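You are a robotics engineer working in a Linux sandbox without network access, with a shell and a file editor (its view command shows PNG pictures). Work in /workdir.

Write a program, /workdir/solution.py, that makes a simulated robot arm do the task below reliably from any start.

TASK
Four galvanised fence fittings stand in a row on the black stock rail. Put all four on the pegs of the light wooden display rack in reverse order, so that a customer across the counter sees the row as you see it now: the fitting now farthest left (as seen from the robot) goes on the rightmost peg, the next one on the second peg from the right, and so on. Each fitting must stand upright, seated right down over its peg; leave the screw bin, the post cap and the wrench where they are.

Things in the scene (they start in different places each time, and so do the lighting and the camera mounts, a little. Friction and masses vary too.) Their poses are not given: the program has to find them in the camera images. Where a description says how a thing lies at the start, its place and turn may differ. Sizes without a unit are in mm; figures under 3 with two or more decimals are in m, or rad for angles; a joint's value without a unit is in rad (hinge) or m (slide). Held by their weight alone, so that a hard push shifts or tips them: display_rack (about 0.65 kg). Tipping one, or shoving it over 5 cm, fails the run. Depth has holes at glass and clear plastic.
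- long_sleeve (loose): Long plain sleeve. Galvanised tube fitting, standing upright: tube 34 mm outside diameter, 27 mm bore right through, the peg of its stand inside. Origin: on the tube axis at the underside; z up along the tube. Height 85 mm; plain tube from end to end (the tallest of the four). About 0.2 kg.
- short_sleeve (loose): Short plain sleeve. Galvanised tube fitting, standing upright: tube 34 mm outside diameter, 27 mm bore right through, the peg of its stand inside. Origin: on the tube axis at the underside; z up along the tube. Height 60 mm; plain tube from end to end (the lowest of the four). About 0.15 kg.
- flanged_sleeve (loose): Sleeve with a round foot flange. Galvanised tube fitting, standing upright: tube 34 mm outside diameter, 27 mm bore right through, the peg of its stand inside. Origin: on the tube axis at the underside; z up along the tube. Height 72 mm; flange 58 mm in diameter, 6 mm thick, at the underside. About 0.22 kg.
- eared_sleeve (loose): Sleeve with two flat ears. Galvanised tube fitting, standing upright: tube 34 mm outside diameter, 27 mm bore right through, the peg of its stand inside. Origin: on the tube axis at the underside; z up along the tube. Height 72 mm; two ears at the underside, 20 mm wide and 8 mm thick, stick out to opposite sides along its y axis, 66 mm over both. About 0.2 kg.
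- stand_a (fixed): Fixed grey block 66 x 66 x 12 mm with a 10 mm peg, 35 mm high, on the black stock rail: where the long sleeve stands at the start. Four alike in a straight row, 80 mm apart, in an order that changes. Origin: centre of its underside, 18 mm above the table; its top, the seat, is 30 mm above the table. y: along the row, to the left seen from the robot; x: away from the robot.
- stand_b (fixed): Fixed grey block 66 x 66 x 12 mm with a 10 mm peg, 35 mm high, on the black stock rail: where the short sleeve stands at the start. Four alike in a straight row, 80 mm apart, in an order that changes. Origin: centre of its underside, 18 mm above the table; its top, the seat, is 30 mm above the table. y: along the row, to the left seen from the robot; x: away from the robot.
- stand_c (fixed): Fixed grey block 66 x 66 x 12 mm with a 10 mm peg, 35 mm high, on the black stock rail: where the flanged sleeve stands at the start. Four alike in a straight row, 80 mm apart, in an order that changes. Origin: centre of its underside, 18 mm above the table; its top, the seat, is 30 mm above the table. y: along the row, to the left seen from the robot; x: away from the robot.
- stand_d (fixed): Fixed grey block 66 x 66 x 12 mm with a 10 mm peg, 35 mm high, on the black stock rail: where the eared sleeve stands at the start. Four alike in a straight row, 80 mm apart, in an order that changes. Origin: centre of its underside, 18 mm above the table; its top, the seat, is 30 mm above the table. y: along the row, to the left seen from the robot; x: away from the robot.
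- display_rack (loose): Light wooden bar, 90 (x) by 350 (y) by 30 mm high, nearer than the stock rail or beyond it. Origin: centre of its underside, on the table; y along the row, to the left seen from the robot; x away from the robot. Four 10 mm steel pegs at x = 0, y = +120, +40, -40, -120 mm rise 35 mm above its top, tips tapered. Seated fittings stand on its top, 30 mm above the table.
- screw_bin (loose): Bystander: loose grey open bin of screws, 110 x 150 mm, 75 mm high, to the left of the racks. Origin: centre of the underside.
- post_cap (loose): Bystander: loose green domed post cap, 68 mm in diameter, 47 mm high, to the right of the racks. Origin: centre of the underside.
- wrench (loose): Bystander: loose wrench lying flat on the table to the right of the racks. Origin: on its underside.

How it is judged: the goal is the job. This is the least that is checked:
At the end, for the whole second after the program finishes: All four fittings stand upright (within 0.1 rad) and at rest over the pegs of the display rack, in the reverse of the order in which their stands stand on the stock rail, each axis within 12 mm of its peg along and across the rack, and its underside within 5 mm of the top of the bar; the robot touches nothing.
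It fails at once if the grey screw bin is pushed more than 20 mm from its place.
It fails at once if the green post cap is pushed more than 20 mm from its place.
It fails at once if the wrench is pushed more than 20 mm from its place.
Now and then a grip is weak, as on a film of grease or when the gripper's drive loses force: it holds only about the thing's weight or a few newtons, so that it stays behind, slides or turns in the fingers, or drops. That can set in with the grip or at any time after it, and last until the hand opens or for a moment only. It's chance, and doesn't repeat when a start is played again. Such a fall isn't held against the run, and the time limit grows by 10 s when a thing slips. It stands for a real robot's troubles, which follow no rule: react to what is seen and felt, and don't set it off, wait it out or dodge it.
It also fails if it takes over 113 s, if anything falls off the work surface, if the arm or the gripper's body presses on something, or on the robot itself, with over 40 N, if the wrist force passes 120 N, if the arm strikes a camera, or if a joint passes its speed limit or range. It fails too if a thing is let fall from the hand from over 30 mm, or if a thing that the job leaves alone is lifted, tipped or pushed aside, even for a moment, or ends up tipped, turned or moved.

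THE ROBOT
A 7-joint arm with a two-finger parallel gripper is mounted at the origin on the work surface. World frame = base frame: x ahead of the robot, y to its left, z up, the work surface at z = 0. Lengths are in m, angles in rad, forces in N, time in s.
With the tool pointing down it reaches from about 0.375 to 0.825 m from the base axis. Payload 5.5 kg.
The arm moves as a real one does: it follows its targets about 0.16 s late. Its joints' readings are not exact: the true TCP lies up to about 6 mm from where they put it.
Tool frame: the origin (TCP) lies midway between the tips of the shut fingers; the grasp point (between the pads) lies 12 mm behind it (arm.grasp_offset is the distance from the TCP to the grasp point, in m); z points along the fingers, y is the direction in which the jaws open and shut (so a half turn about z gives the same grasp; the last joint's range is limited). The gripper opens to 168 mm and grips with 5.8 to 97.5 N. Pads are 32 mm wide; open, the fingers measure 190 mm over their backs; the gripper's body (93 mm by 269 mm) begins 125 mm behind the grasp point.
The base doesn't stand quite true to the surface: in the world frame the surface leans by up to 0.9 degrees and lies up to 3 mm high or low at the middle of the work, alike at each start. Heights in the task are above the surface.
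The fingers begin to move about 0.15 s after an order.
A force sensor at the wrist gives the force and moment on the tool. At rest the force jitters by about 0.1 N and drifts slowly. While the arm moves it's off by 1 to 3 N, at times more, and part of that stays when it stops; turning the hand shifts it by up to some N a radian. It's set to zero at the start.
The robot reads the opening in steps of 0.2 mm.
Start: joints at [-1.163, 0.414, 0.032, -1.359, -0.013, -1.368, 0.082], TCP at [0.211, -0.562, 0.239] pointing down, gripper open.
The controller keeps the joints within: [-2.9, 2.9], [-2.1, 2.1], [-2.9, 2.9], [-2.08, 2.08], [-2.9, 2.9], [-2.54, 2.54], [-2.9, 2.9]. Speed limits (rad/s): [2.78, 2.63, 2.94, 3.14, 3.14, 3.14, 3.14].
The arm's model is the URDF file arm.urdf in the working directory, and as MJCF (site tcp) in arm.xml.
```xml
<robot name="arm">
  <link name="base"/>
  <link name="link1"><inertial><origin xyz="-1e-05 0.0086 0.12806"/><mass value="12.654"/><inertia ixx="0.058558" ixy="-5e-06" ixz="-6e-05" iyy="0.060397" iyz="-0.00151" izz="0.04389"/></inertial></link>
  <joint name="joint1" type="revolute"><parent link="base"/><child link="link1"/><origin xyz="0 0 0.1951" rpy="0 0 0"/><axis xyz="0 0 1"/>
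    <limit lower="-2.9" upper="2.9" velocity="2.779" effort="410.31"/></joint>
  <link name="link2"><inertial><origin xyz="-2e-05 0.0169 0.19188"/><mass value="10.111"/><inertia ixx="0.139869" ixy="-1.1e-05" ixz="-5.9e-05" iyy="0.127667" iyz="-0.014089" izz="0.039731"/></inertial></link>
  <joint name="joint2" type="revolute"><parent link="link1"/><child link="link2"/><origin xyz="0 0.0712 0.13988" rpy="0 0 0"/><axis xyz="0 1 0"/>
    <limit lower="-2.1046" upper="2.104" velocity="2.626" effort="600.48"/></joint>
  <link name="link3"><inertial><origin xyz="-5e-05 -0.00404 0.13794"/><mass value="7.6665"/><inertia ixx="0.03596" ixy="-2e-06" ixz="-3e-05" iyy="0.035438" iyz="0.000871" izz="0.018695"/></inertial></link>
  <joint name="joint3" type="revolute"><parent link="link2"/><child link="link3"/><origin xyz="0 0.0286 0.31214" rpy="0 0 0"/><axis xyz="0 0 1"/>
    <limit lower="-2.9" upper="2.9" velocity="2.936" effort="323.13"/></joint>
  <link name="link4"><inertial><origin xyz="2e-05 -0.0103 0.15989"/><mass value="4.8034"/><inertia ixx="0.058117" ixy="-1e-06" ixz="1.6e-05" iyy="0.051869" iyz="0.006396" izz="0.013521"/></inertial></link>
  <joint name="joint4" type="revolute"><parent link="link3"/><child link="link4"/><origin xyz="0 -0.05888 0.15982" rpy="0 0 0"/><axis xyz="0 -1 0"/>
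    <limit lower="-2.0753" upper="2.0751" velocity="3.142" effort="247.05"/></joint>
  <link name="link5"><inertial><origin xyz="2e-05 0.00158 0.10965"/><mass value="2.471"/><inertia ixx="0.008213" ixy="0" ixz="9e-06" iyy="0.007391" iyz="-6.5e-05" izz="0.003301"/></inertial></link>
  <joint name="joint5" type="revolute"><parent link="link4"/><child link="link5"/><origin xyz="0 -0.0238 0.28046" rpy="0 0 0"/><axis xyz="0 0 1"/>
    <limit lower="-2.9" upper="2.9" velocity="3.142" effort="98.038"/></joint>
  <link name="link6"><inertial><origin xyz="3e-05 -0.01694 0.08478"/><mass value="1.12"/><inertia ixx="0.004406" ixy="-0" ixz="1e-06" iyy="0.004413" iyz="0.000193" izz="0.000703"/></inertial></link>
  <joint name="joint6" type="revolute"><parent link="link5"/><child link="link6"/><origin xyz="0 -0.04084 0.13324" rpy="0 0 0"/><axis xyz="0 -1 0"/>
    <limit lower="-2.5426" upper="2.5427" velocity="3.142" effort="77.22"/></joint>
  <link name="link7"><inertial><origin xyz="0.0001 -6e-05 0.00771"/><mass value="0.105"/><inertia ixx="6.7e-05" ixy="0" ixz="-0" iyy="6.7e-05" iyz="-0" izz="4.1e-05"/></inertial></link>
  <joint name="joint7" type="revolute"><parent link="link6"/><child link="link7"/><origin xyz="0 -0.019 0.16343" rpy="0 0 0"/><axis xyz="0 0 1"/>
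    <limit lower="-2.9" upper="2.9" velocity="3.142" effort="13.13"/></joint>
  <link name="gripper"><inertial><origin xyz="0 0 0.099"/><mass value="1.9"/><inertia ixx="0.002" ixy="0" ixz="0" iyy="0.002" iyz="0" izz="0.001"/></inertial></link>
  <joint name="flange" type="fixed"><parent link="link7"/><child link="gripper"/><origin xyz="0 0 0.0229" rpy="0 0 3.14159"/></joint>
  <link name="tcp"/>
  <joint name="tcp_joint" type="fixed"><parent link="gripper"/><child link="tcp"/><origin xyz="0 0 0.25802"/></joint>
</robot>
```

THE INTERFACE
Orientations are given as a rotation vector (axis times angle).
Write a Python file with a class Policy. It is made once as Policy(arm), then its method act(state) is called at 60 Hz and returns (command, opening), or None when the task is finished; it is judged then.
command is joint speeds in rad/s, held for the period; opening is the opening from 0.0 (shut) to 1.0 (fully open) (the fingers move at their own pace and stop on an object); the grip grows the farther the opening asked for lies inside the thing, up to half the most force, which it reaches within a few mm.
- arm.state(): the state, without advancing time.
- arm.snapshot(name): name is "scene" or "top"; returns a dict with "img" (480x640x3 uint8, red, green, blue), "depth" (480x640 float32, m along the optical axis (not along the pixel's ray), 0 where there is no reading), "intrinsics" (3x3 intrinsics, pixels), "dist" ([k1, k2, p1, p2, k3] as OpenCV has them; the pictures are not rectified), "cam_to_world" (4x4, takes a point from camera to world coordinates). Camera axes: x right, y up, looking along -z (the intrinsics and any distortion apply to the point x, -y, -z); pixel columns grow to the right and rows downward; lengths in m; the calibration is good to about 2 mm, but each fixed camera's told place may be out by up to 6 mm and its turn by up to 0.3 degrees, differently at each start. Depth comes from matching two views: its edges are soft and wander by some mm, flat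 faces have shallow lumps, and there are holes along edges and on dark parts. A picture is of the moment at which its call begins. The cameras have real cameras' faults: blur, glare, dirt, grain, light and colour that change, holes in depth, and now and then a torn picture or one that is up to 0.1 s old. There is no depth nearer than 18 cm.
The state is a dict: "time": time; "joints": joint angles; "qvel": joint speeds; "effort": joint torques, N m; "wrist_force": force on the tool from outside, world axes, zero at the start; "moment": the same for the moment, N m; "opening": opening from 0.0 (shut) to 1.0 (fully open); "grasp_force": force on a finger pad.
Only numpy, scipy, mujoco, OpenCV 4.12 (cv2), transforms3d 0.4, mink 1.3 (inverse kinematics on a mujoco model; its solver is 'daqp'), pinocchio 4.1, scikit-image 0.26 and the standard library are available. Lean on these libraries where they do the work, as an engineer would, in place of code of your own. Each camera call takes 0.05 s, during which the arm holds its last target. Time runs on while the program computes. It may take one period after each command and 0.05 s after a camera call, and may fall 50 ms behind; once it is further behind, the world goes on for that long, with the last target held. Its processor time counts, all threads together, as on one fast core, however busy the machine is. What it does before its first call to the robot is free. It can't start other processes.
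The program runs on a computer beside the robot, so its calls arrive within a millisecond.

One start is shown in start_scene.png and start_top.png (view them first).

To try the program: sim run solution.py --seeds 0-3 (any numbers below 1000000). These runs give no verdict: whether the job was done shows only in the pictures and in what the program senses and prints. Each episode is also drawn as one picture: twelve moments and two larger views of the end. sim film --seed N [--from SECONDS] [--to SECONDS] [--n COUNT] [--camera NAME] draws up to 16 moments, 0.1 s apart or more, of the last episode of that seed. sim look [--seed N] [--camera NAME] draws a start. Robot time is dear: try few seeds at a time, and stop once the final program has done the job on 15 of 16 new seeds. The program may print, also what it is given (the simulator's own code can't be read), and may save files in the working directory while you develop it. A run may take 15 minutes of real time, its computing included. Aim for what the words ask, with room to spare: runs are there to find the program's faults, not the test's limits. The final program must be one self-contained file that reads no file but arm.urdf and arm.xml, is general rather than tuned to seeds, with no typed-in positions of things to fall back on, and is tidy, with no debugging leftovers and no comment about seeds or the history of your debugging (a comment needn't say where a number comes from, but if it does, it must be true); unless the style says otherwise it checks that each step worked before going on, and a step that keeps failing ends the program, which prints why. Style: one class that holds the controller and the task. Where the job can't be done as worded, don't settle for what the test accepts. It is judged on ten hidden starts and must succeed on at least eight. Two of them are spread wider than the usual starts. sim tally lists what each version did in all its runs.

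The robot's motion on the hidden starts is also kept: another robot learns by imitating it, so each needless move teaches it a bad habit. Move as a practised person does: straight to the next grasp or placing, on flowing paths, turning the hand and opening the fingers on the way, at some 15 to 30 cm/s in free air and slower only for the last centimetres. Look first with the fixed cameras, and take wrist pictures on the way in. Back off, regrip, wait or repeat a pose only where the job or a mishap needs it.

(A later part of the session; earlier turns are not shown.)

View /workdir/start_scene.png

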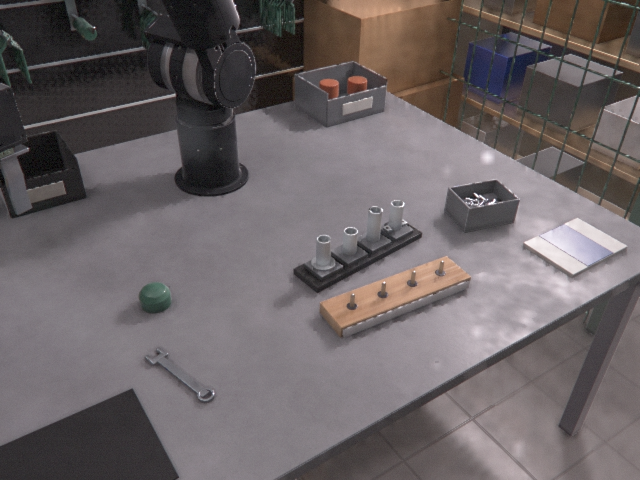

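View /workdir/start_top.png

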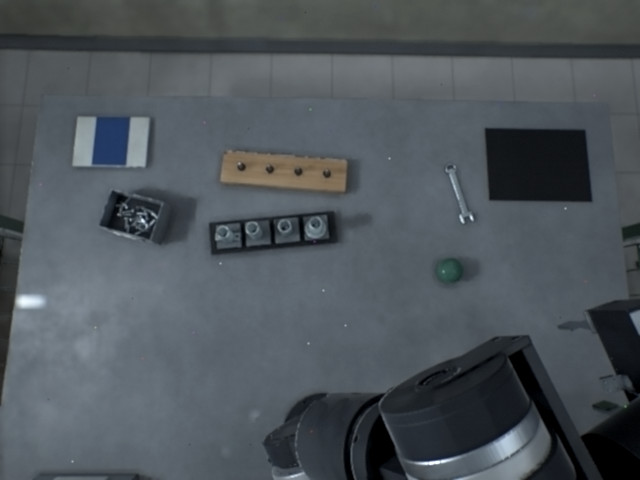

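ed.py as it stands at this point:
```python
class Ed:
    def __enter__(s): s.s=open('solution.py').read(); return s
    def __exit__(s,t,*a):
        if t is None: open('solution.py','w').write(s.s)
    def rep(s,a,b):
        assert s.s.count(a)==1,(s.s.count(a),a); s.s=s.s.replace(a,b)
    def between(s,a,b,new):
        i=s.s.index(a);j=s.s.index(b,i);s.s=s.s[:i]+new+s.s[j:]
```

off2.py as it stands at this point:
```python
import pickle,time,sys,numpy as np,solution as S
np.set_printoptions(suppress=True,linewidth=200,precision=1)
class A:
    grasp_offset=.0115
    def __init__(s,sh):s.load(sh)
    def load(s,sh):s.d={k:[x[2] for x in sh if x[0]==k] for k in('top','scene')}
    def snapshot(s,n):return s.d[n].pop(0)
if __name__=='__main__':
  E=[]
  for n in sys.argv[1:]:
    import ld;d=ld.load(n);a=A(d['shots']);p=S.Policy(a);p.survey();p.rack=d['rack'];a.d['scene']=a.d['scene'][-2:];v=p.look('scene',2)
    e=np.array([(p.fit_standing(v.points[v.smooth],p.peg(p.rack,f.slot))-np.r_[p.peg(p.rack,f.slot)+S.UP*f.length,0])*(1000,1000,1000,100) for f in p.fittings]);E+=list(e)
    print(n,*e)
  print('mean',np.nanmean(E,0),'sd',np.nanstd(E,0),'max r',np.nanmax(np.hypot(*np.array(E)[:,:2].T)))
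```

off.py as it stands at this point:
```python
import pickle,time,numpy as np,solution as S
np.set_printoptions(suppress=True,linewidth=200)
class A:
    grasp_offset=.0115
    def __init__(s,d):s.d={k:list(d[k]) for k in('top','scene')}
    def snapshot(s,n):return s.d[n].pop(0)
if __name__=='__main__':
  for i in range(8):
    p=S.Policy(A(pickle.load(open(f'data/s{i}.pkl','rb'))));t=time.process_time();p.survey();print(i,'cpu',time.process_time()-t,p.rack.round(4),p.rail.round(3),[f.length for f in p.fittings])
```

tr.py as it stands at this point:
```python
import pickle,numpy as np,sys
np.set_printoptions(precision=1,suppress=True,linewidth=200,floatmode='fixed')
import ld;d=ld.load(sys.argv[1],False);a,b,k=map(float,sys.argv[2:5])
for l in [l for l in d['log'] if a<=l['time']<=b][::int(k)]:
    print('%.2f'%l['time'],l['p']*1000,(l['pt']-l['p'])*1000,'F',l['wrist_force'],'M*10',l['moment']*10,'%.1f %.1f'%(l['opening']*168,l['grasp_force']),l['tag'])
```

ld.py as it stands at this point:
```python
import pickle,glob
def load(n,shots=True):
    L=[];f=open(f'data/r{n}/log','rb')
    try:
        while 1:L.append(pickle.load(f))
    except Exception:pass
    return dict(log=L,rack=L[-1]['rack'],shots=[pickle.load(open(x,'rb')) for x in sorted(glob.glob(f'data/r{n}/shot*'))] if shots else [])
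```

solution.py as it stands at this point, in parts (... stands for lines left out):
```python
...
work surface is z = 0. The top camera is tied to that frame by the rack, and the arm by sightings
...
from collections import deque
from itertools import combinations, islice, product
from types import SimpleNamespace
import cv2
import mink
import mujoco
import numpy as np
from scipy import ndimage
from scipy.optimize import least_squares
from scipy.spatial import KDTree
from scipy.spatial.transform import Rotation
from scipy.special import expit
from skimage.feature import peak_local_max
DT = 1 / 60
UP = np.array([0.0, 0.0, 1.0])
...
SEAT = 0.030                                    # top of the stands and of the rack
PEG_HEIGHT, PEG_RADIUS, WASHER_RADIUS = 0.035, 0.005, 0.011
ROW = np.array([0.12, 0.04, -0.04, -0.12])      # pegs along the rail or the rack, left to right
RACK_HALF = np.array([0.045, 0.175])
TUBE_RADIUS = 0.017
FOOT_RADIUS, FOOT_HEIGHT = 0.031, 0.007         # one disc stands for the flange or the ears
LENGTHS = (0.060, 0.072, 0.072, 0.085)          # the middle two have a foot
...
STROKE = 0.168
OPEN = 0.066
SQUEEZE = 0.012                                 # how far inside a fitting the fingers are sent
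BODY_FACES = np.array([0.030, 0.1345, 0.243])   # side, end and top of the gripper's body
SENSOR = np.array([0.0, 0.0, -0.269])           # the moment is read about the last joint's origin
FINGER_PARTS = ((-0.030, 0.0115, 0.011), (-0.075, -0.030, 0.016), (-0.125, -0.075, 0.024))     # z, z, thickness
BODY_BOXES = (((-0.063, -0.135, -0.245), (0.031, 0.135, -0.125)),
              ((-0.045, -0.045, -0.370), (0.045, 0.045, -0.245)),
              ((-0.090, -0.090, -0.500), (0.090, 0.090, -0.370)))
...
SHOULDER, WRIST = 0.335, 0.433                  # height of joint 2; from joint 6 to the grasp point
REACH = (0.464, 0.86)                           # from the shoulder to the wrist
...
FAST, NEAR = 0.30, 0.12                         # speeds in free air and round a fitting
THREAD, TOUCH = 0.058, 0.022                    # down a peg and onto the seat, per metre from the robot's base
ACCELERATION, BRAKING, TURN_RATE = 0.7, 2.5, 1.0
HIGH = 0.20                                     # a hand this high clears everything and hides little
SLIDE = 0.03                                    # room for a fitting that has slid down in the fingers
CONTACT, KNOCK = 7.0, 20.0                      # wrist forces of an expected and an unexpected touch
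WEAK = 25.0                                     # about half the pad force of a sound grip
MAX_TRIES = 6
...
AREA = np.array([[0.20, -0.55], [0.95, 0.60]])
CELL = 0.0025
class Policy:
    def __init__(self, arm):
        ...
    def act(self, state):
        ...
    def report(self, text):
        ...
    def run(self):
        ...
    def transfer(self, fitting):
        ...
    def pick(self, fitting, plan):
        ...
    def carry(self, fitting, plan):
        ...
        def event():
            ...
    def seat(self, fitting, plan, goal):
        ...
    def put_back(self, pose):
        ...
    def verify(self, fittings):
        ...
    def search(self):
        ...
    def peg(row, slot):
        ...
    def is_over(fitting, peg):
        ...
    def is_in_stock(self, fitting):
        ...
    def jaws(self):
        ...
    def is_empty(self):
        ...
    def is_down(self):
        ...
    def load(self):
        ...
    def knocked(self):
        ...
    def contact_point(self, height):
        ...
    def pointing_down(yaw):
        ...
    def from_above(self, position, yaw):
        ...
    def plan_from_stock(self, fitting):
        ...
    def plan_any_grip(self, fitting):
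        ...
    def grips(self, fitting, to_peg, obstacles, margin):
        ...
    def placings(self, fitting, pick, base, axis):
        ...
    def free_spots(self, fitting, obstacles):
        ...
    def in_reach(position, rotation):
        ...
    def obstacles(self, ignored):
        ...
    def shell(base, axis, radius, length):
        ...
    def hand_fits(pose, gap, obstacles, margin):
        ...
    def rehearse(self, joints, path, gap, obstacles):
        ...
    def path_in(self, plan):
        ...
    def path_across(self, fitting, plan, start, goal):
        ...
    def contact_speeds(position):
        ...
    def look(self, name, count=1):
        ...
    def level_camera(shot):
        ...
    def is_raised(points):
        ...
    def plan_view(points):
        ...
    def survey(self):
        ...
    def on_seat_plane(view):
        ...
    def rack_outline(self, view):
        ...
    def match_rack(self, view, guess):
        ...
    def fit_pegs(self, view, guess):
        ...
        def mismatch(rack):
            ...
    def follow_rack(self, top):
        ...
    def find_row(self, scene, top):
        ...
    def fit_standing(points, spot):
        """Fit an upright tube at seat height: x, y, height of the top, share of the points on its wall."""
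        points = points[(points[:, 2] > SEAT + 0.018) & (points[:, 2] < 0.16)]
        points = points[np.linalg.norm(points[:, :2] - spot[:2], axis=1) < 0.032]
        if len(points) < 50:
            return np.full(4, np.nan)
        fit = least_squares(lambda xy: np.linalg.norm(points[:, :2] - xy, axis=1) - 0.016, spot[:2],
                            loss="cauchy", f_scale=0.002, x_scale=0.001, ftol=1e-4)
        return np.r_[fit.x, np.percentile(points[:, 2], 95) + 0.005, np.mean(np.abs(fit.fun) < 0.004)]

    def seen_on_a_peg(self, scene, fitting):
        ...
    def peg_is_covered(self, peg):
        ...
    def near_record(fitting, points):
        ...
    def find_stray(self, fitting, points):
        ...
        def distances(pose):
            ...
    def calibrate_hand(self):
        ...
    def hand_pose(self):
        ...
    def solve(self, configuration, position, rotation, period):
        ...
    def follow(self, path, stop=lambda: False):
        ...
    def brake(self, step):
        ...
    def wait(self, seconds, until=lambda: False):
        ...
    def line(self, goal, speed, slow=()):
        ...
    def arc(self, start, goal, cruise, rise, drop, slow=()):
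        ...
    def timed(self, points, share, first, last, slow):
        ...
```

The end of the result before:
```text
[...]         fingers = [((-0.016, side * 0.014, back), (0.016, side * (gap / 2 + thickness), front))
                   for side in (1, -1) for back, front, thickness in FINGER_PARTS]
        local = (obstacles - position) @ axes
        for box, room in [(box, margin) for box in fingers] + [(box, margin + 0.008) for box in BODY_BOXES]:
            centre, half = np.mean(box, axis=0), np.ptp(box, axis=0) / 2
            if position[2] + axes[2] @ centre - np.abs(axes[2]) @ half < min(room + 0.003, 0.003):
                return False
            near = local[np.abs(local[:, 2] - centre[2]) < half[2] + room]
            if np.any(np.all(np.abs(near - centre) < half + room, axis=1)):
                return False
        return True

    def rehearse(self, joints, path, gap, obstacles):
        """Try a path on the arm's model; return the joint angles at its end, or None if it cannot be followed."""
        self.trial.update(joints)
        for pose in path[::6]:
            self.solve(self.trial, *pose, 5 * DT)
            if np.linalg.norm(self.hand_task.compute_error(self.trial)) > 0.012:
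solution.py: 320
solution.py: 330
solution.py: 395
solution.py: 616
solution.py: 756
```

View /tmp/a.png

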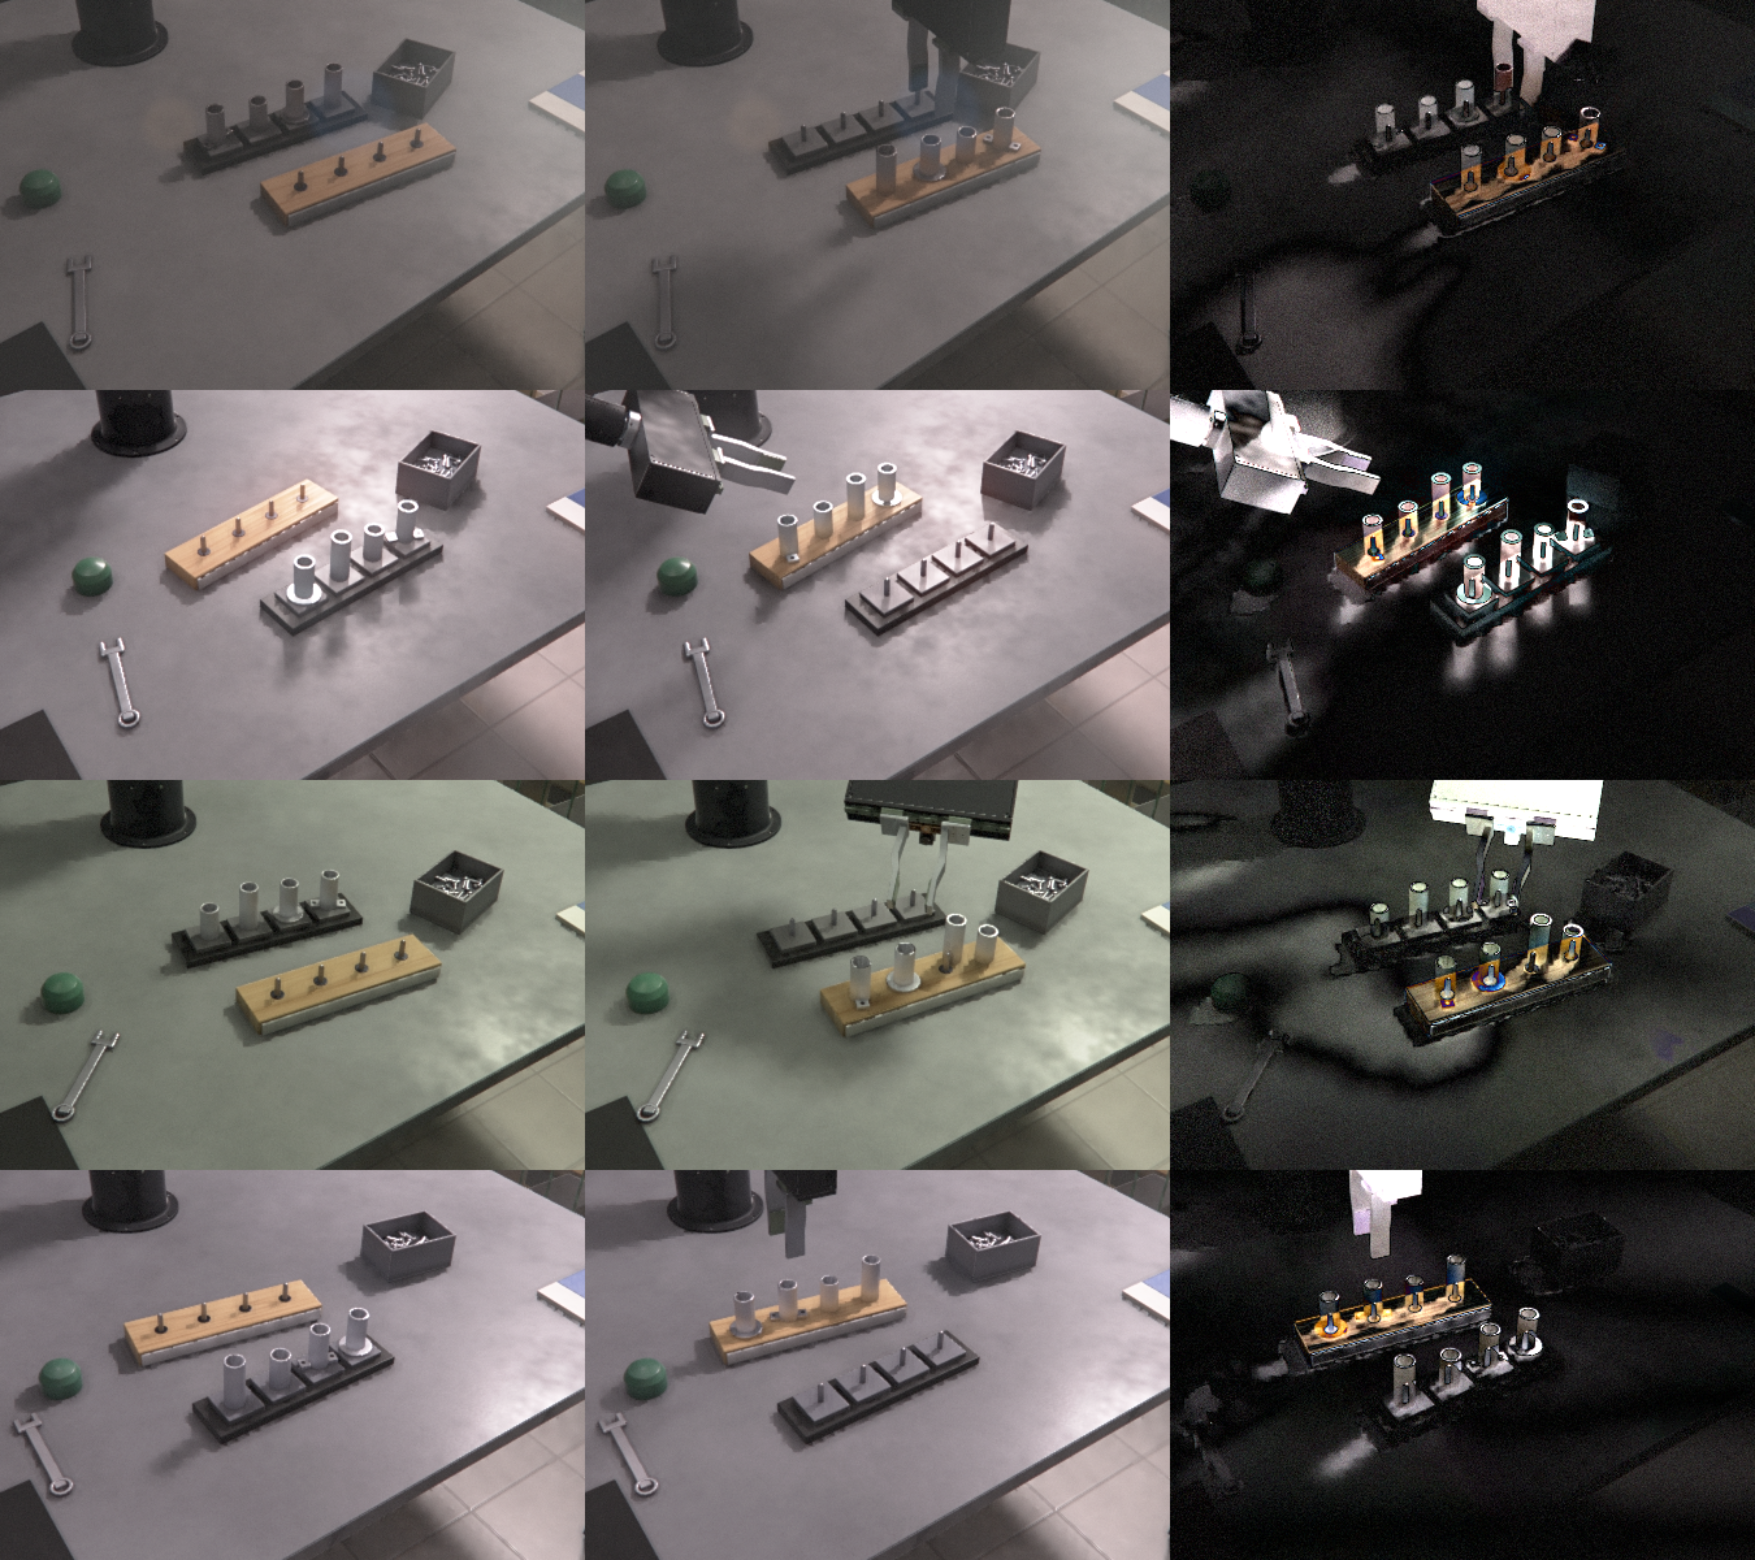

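```bash
cd /workdir; python - <<'E'
from ed import Ed
with Ed() as e:
    e.between("        points = points[(points[:, 2] > SEAT + 0.018)","        return np.r_[fit.x",'''        tall = points[(points[:, 2] > SEAT + 0.018) & (points[:, 2] < 0.16)]
        for _ in range(3):      # move inside the tube first, or its near wall could be fitted as a far wall
            points = tall[np.linalg.norm(tall[:, :2] - spot[:2], axis=1) < 0.032]
            if len(points) < 50:
                return np.full(4, np.nan)
            spot = points.mean(axis=0)
        fit = least_squares(lambda xy: np.linalg.norm(points[:, :2] - xy, axis=1) - 0.016, spot[:2],
                            loss="cauchy", f_scale=0.002, x_scale=0.001, ftol=1e-4)
''')
E
python off2.py 20 21 22 23 24 103 110 127 129 5 6 7; OMP_NUM_THREADS=1 python off.py; python tr.py 23 70.6 75.3 14;python tr.py 23 75.35 75.8 2; python tr.py 23 76.55 76.9 2; python tr.py 23 78.8 79.05 2
cat > cp.py <<'E'
import ld,numpy as np,solution as S
np.set_printoptions(precision=2,suppress=True,linewidth=200)
for n in (6,7,20,21,22,23,24):
    L=ld.load(n,False)['log'];W=np.array([np.r_[l['wrist_force'],l['moment']] for l in L]);last=-99
    for i in range(30,len(L)-5):
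        b=np.median(W[i-24:i],0)
        if W[i,2]-b[2]>7 and i-last>40 and 'carry' in L[i-2]['tag'] and 'carry' in L[i-29]['tag'] and L[i]['R'][2,2]>-.95:
            last=i;l=L[i+1];f,m=np.split(W[i+1]-b,2);pt=l['p']+l['R']@S.SENSOR+np.cross(f,m)/(f@f);h=.065 if l['p'][2]>.115 else .03;c=pt+f*(h-pt[2])/f[2]
            pg=min((S.Policy.peg(l['rack'],k) for k in range(4)),key=lambda g:np.linalg.norm(g-l['p']))
            print(n,round(l['time'],1),'toolz',l['R'][:,2],'contact-peg',(c-pg)[:2]*1000,'hand-peg',(l['p']-pg)*1000,f)
E
python cp.py
```

```text
20 [ 5.3  0.3 -0.5 89.8] [-0.7  0.1  0.7 88.6] [ 0.  -1.7  2.1 79.2] [ 7.2 -1.3 -0.2 78.5]
21 [ 0.6 -2.8  1.  87.7] [-1.5  3.1  0.7 82. ] [ 0.6 -0.7  1.9 82.8] [ 1.7  0.4  0.4 87.4]
22 [ 1.2  3.8  0.6 84.9] [-1.8  1.2 -0.4 74.6] [ 1.4 -0.   1.1 86.7] [-3.3 -0.8  1.3 87.5]
23 [-0.9 -3.9 -0.6 89. ] [ 1.5 -1.4  0.7 89. ] [-18.2  25.1  -1.2  82.7] [-1.4 -5.2  0.9 83.1]
24 [ 1.9  0.3  0.2 90.3] [-0.6  0.   0.7 82.9] [ 0.9 -4.7  0.7 86.2] [ 5.3 -0.7 -3.2 83.8]
103 [-1.9 -2.8  0.3 91.4] [ 0.1 -1.2  0.9 91.2] [-0.6 -3.7  1.  83.3] [ 0.1 -0.3  0.6 92.1]
110 [-0.8  4.1 -0.8 86.6] [-3.4 -0.9  1.  81.4] [-1.8 -3.9 -2.2 87.2] [ 2.2  0.1  2.2 82.2]
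127 [ 3.4  2.5 -2.5 85.9] [ 3.5  0.3 -0.9 90.2] [ 1.6 -0.8 -0.3 83.9] [ 2.4 -0.4  0.1 87.7]
129 [ 1.6  1.3 -1.8 87.6] [ 2.1  3.8 -0.1 87.1] [ 0.6 -1.5  1.6 85.5] [ 1.2 -3.8  1.4 87.6]
5 [-3.3  0.8 -2.  87.1] [ 3.  -3.5  1.1 87.2] [-1.6 -1.3 -0.5 83.4] [13.8  1.2  1.  89. ]
6 [ 0.6  1.4 -0.2 89.9] [ 1.8  1.8  0.9 86.7] [-3.8  0.3 -1.3 92.4] [ 1.4 -0.  -1.4 88.1]
7 [-2.5  1.8  2.1 89.4] [ 1.5  0.9 -0.5 85.5] [ 0.9  2.7  1.  89.8] [-2.3 -5.1  1.4 87.7]
mean [ 0.4  0.1  0.2 86.3] sd [4.  4.3 1.2 3.6] max r 30.98437531290346
0 cpu 0.38087381299999995 [0.6902 0.1421 0.0901] [ 0.492  0.079 -0.208] [0.085, 0.072, 0.06, 0.072]
1 cpu 0.37313762699999997 [ 0.4872  0.1205 -0.0365] [0.679 0.067 0.179] [0.06, 0.085, 0.072, 0.072]
2 cpu 0.37545723899999994 [ 0.6395  0.0252 -0.1761] [ 0.434 -0.016 -0.172] [0.072, 0.085, 0.072, 0.06]
3 cpu 0.3754947390000001 [ 0.5012  0.0327 -0.1337] [0.696 0.053 0.022] [0.085, 0.072, 0.06, 0.072]
4 cpu 0.36285118900000013 [ 0.6214  0.0779 -0.1317] [ 0.437  0.094 -0.164] [0.072, 0.072, 0.06, 0.085]
5 cpu 0.3848793960000001 [ 0.4533 -0.0395 -0.1818] [ 0.625 -0.082 -0.076] [0.072, 0.072, 0.06, 0.085]
6 cpu 0.4011920280000001 [ 0.6767  0.0999 -0.0631] [ 0.466  0.072 -0.029] [0.085, 0.06, 0.072, 0.072]
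7 cpu 0.39110006099999994 [0.4898 0.0851 0.13  ] [ 0.675  0.082 -0.11 ] [0.06, 0.072, 0.085, 0.072]
70.60 [370.5 235.5  50.2] [ 0.1 -0.9 -5.8] F [-5.5 -2.9 -0.9] M*10 [13.5  6.8  0.0] 58.0 0.0 transfer/pick/follow
70.83 [370.9 235.6  43.6] [-0.3 -1.0 -5.2] F [-6.1 -2.7 -0.4] M*10 [13.3  6.4  0.2] 58.0 0.0 transfer/pick/follow
71.07 [370.7 235.1  37.2] [-0.2 -0.5 -4.6] F [-6.0 -2.4 -0.4] M*10 [13.2  6.3  0.1] 58.0 0.0 transfer/pick/follow
71.30 [370.7 234.9  31.0] [-0.1 -0.2 -4.4] F [-5.8 -2.7 -0.1] M*10 [13.3  6.5  0.1] 58.0 0.0 transfer/pick/follow
71.53 [370.6 234.6  25.8] [ 0.0  0.1 -1.2] F [-5.8 -2.6 -0.7] M*10 [13.4  6.5  0.3] 58.0 0.0 transfer/pick/wait/follow
71.77 [370.7 234.4  24.9] [-0.1  0.2 -0.3] F [-5.9 -2.5 -0.3] M*10 [13.4  6.3  0.1] 44.4 0.0 transfer/pick/wait/follow
72.00 [370.9 234.6  25.1] [-0.4  0.1  0.7] F [-6.1 -2.6 -1.8] M*10 [16.0  8.2 -0.3] 32.5 48.4 transfer/carry/follow
72.23 [370.6 235.1  25.9] [-0.0 -0.4 14.7] F [-6.1 -2.0 -4.8] M*10 [19.9  9.7  0.1] 32.5 48.4 transfer/carry/follow
72.47 [370.7 234.8  48.6] [-0.1 -0.2 26.1] F [-6.1 -2.3 -4.3] M*10 [18.6  9.1  0.0] 32.5 48.4 transfer/carry/follow
72.70 [371.0 235.4  89.6] [ 0.3 -1.1 38.2] F [-5.3 -2.3 -3.4] M*10 [18.6  8.9  0.1] 32.5 48.4 transfer/carry/follow
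72.93 [373.3 236.7 144.7] [ 18.6 -13.0  39.4] F [-7.0 -1.0 -3.1] M*10 [18.4 10.0 -0.9] 32.3 48.7 transfer/carry/follow
73.17 [400.4 221.6 192.2] [ 30.5 -17.9   7.6] F [-5.9 -2.9 -1.0] M*10 [14.0  6.4 -0.0] 32.3 48.7 transfer/carry/follow
73.40 [436.7 200.1 202.2] [ 27.7 -13.7  -2.2] F [-5.1 -2.4 -2.3] M*10 [10.3  3.6  0.3] 32.3 48.7 transfer/carry/follow
73.63 [468.1 182.7 202.5] [ 26.5 -11.8  -2.5] F [-6.4 -1.7 -4.6] M*10 [ 6.4  1.5 -0.0] 32.3 48.7 transfer/carry/follow
73.87 [501.8 166.8 206.3] [ 22.4 -11.2  -6.3] F [-5.6 -2.8 -1.6] M*10 [ 0.6 -0.6 -0.2] 32.3 48.8 transfer/carry/follow
74.10 [532.0 151.0 206.5] [ 23.2 -11.3  -6.5] F [-5.7 -2.3 -2.4] M*10 [-4.1 -2.5 -0.1] 32.3 48.7 transfer/carry/follow
74.33 [564.7 134.6 206.9] [ 26.0 -13.1  -6.9] F [-6.7 -2.6 -2.6] M*10 [-8.8 -4.5 -0.2] 32.3 48.8 transfer/carry/follow
74.57 [604.0 115.6 208.2] [ 35.7 -19.2  -9.6] F [-6.8 -2.1 -2.8] M*10 [-12.8  -6.2   0.2] 32.3 48.7 transfer/carry/follow
74.80 [657.3  88.9 201.7] [ 19.7 -11.7 -20.2] F [-3.7 -3.5 -2.5] M*10 [-16.6 -10.3  -1.4] 32.3 48.7 transfer/carry/follow
75.03 [679.4  76.6 169.5] [  0.1  -0.7 -23.8] F [-4.5 -2.4 -3.4] M*10 [-18.7 -12.3  -1.9] 32.3 48.7 transfer/carry/follow
75.27 [679.8  78.9 148.1] [ -0.3  -3.0 -15.9] F [-5.5 -1.9 -3.0] M*10 [-17.4  -9.5  -0.3] 32.3 48.8 transfer/carry/follow
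75.35 [680.0  78.4 142.3] [ -0.5  -2.5 -13.4] F [-6.1 -2.0 -2.5] M*10 [-17.0  -9.6  -0.6] 32.3 48.7 transfer/carry/follow
75.38 [680.1  78.0 140.0] [ -0.6  -2.1 -12.4] F [-6.1 -2.3 -2.2] M*10 [-17.2  -9.5  -0.5] 32.3 48.8 transfer/carry/follow
75.42 [680.1  77.6 137.8] [ -0.6  -1.7 -11.5] F [-6.2 -2.6 -2.2] M*10 [-17.4  -9.6  -0.3] 32.3 48.8 transfer/carry/follow
75.45 [679.9  77.4 136.1] [0.0 0.0 0.0] F [-2.2  0.1 28.2] M*10 [43.1 11.1 -8.8] 32.3 48.8 transfer/carry/seat/wait/follow
75.58 [679.6  77.8 135.1] [ 0.3 -0.4  1.1] F [-2.3 -2.4 32.7] M*10 [42.2 13.7 -6.4] 32.3 48.8 transfer/carry/seat/follow
75.62 [679.7  77.8 135.2] [ 0.2 -0.4  1.1] F [-3.2 -2.1 29.2] M*10 [36.8 12.5 -5.3] 32.3 48.8 transfer/carry/seat/follow
75.65 [679.9  77.6 135.3] [ 0.0 -0.3  1.3] F [-4.6 -2.0 26.6] M*10 [31.7 13.8 -2.7] 32.3 48.8 transfer/carry/seat/follow
75.68 [680.1  77.5 135.4] [-0.1 -0.1  1.8] F [-5.5 -1.6 22.8] M*10 [27.0 12.3 -1.8] 32.3 48.8 transfer/carry/seat/follow
75.72 [680.1  77.4 135.5] [-0.2  0.0  2.6] F [-5.5 -0.9 19.5] M*10 [22.8  9.0 -2.6] 32.3 48.8 transfer/carry/seat/follow
75.75 [680.2  77.3 135.7] [-0.3  0.1  3.4] F [-5.4 -0.3 16.8] M*10 [19.1  6.5 -3.2] 32.3 48.8 transfer/carry/seat/follow
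75.78 [680.3  77.1 135.8] [-0.3  0.2  4.1] F [-5.4  0.2 13.1] M*10 [14.3  3.2 -3.7] 32.3 48.8 transfer/carry/seat/follow
76.55 [680.7  77.1 139.7] [ -0.6   0.7 -10.8] F [-6.2 -2.0 -1.2] M*10 [-16.5  -9.0  -0.3] 32.3 48.8 transfer/carry/seat/follow
76.58 [681.1  77.3 138.6] [ -0.9   0.5 -11.2] F [-6.0 -2.2 -1.6] M*10 [-16.5  -9.5  -0.6] 32.3 48.7 transfer/carry/seat/follow
76.62 [681.2  77.5 137.3] [ -1.1   0.3 -11.1] F [-6.2 -2.1 -2.0] M*10 [-16.9  -9.6  -0.5] 32.3 48.8 transfer/carry/seat/follow
76.65 [681.0  77.8 136.1] [ 0.2 -0.2  0.5] F [-3.1 -2.6 23.3] M*10 [27.3  7.7 -5.4] 32.3 48.8 transfer/carry/seat/follow
76.78 [681.2  78.5 135.7] [-0.0 -0.8  1.0] F [-6.9 -5.2  9.2] M*10 [-5.9  2.8  3.6] 32.3 48.8 transfer/carry/seat/follow
76.82 [681.7  78.4 136.1] [-0.6 -0.7  0.8] F [-5.7 -1.2  5.6] M*10 [-2.3 -2.2 -1.0] 32.3 48.8 transfer/carry/seat/follow
76.85 [682.1  78.2 136.4] [-0.9 -0.6  0.9] F [-6.4 -0.8  2.7] M*10 [-7.2 -3.6 -0.2] 32.3 48.8 transfer/carry/seat/follow
76.88 [682.2  78.1 136.7] [-1.0 -0.4  1.4] F [-5.8 -2.0 -0.2] M*10 [-14.5  -8.0  -0.4] 32.3 48.8 transfer/carry/seat/follow
78.80 [672.2  83.2 104.0] [-0.2 -0.0 -4.3] F [-6.7 -0.1 -1.9] M*10 [-12.2  -6.9  -0.4] 32.3 48.7 transfer/carry/seat/follow
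78.83 [672.1  83.2 103.0] [-0.2 -0.0 -3.8] F [-6.8 -0.1 -1.8] M*10 [-12.3  -7.1  -0.5] 32.3 48.8 transfer/carry/seat/follow
78.87 [672.1  83.2 102.1] [-0.2 -0.0 -3.4] F [-6.9 -0.1 -1.9] M*10 [-12.1  -7.1  -0.5] 32.3 48.7 transfer/carry/seat/follow
78.90 [672.0  83.3 101.7] [ 0.1 -0.1  0.2] F [-5.5 -0.2 14.7] M*10 [16.7  3.5 -3.8] 32.3 48.8 transfer/wait/follow
78.93 [671.9  83.4 101.5] [ 0.2 -0.1  0.3] F [-4.7 -0.0 21.4] M*10 [29.0  8.0 -5.3] 32.3 48.8 transfer/wait/follow
78.97 [671.9  83.4 101.5] [ 0.2 -0.1  0.3] F [-4.7 -0.2 19.8] M*10 [25.3  6.5 -4.9] 32.3 48.8 transfer/wait/follow
79.00 [671.9  83.4 101.5] [ 0.2 -0.1  0.3] F [-4.6 -0.2 19.9] M*10 [25.6  6.6 -4.9] 32.3 48.8 transfer/wait/follow
79.03 [671.9  83.4 101.5] [ 0.2 -0.1  0.3] F [-4.6 -0.2 20.0] M*10 [25.9  6.7 -4.7] 32.3 48.8 transfer/wait/follow
6 40.3 toolz [-0.19 -0.68 -0.71] contact-peg [ 5.05 11.08] hand-peg [ 2.48  6.48 53.8 ] [ 2.31  1.13 28.9 ]
6 62.2 toolz [ 0.67 -0.55 -0.5 ] contact-peg [24.57 15.64] hand-peg [-3.69  1.   44.34] [-4.72 -2.22 23.5 ]
7 29.6 toolz [ 0.23 -0.67 -0.71] contact-peg [10.32 -5.85] hand-peg [-2.08  6.89 36.21] [-0.89  2.85 11.63]
7 79.4 toolz [-0.45  0.55 -0.71] contact-peg [ -4.48 -14.33] hand-peg [ 4.75 -5.56 71.81] [ 2.57  3.22 20.32]
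7 100.9 toolz [-0.2  -0.51 -0.84] contact-peg [-33.    15.68] hand-peg [ 3.09  6.66 60.97] [ 1.61  2.87 18.44]
20 37.9 toolz [-0.82  0.28 -0.5 ] contact-peg [  3.47 -31.31] hand-peg [ 7.18 -2.42 55.7 ] [ 0.44  2.49 12.34]
20 81.8 toolz [-0.58 -0.4  -0.71] contact-peg [-10.7  -12.47] hand-peg [ 6.21  4.13 45.73] [1.28 1.51 9.73]
20 103.2 toolz [-0.14  0.31 -0.94] contact-peg [-16.14   1.71] hand-peg [ 3.46 -6.55 68.96] [ 1.45 -0.85 15.52]
21 37.2 toolz [-0.28  0.65 -0.71] contact-peg [-18.71 -22.4 ] hand-peg [ 3.81 -8.12 55.47] [ 0.44 -0.14  9.9 ]
21 59.7 toolz [ 0.36  0.79 -0.5 ] contact-peg [ -0.78 -14.62] hand-peg [-2.61 -8.13 46.04] [-1.62 -0.39 10.58]
21 99.6 toolz [-0.07 -0.7  -0.71] contact-peg [ 9.32 14.92] hand-peg [ 0.77  7.29 47.13] [ 1.23 -0.52 15.41]
22 60.6 toolz [-0.19 -0.68 -0.71] contact-peg [ 8.99 -5.39] hand-peg [ 2.27  6.57 70.83] [-1.62  1.12  9.  ]
22 81.9 toolz [ 0.24  0.83 -0.5 ] contact-peg [ 18.02 -10.16] hand-peg [-1.4  -4.5  59.21] [-2.67 -0.17 12.55]
23 39.2 toolz [ 0.28  0.65 -0.71] contact-peg [  3.46 -19.18] hand-peg [-2.72 -8.1  42.25] [-3.1  -2.75 22.15]
23 75.5 toolz [-0.33  0.63 -0.71] contact-peg [0.79 3.12] hand-peg [  3.61  -5.02 105.63] [ 5.41  1.6  44.48]
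23 76.7 toolz [-0.32  0.63 -0.71] contact-peg [-6.54  7.26] hand-peg [  4.91  -4.6  106.05] [ 3.07 -0.61 25.49]
23 78.9 toolz [-0.33  0.63 -0.71] contact-peg [-2.84  8.04] hand-peg [-4.1   0.89 71.67] [ 1.52 -0.1  16.54]
23 102.7 toolz [ 0.61 -0.61 -0.5 ] contact-peg [-13.83  13.29] hand-peg [-0.02  1.11 42.1 ] [-0.5   2.62 11.25]
24 21.2 toolz [-0.29  0.65 -0.71] contact-peg [  3.64 -15.21] hand-peg [ 3.24 -6.77 50.23] [ 0.19 -2.66 19.26]
24 69.3 toolz [-0.83  0.24 -0.5 ] contact-peg [ 9.98 -8.24] hand-peg [ 0.61 -0.89 46.64] [-1.25 -0.43 14.52]
```

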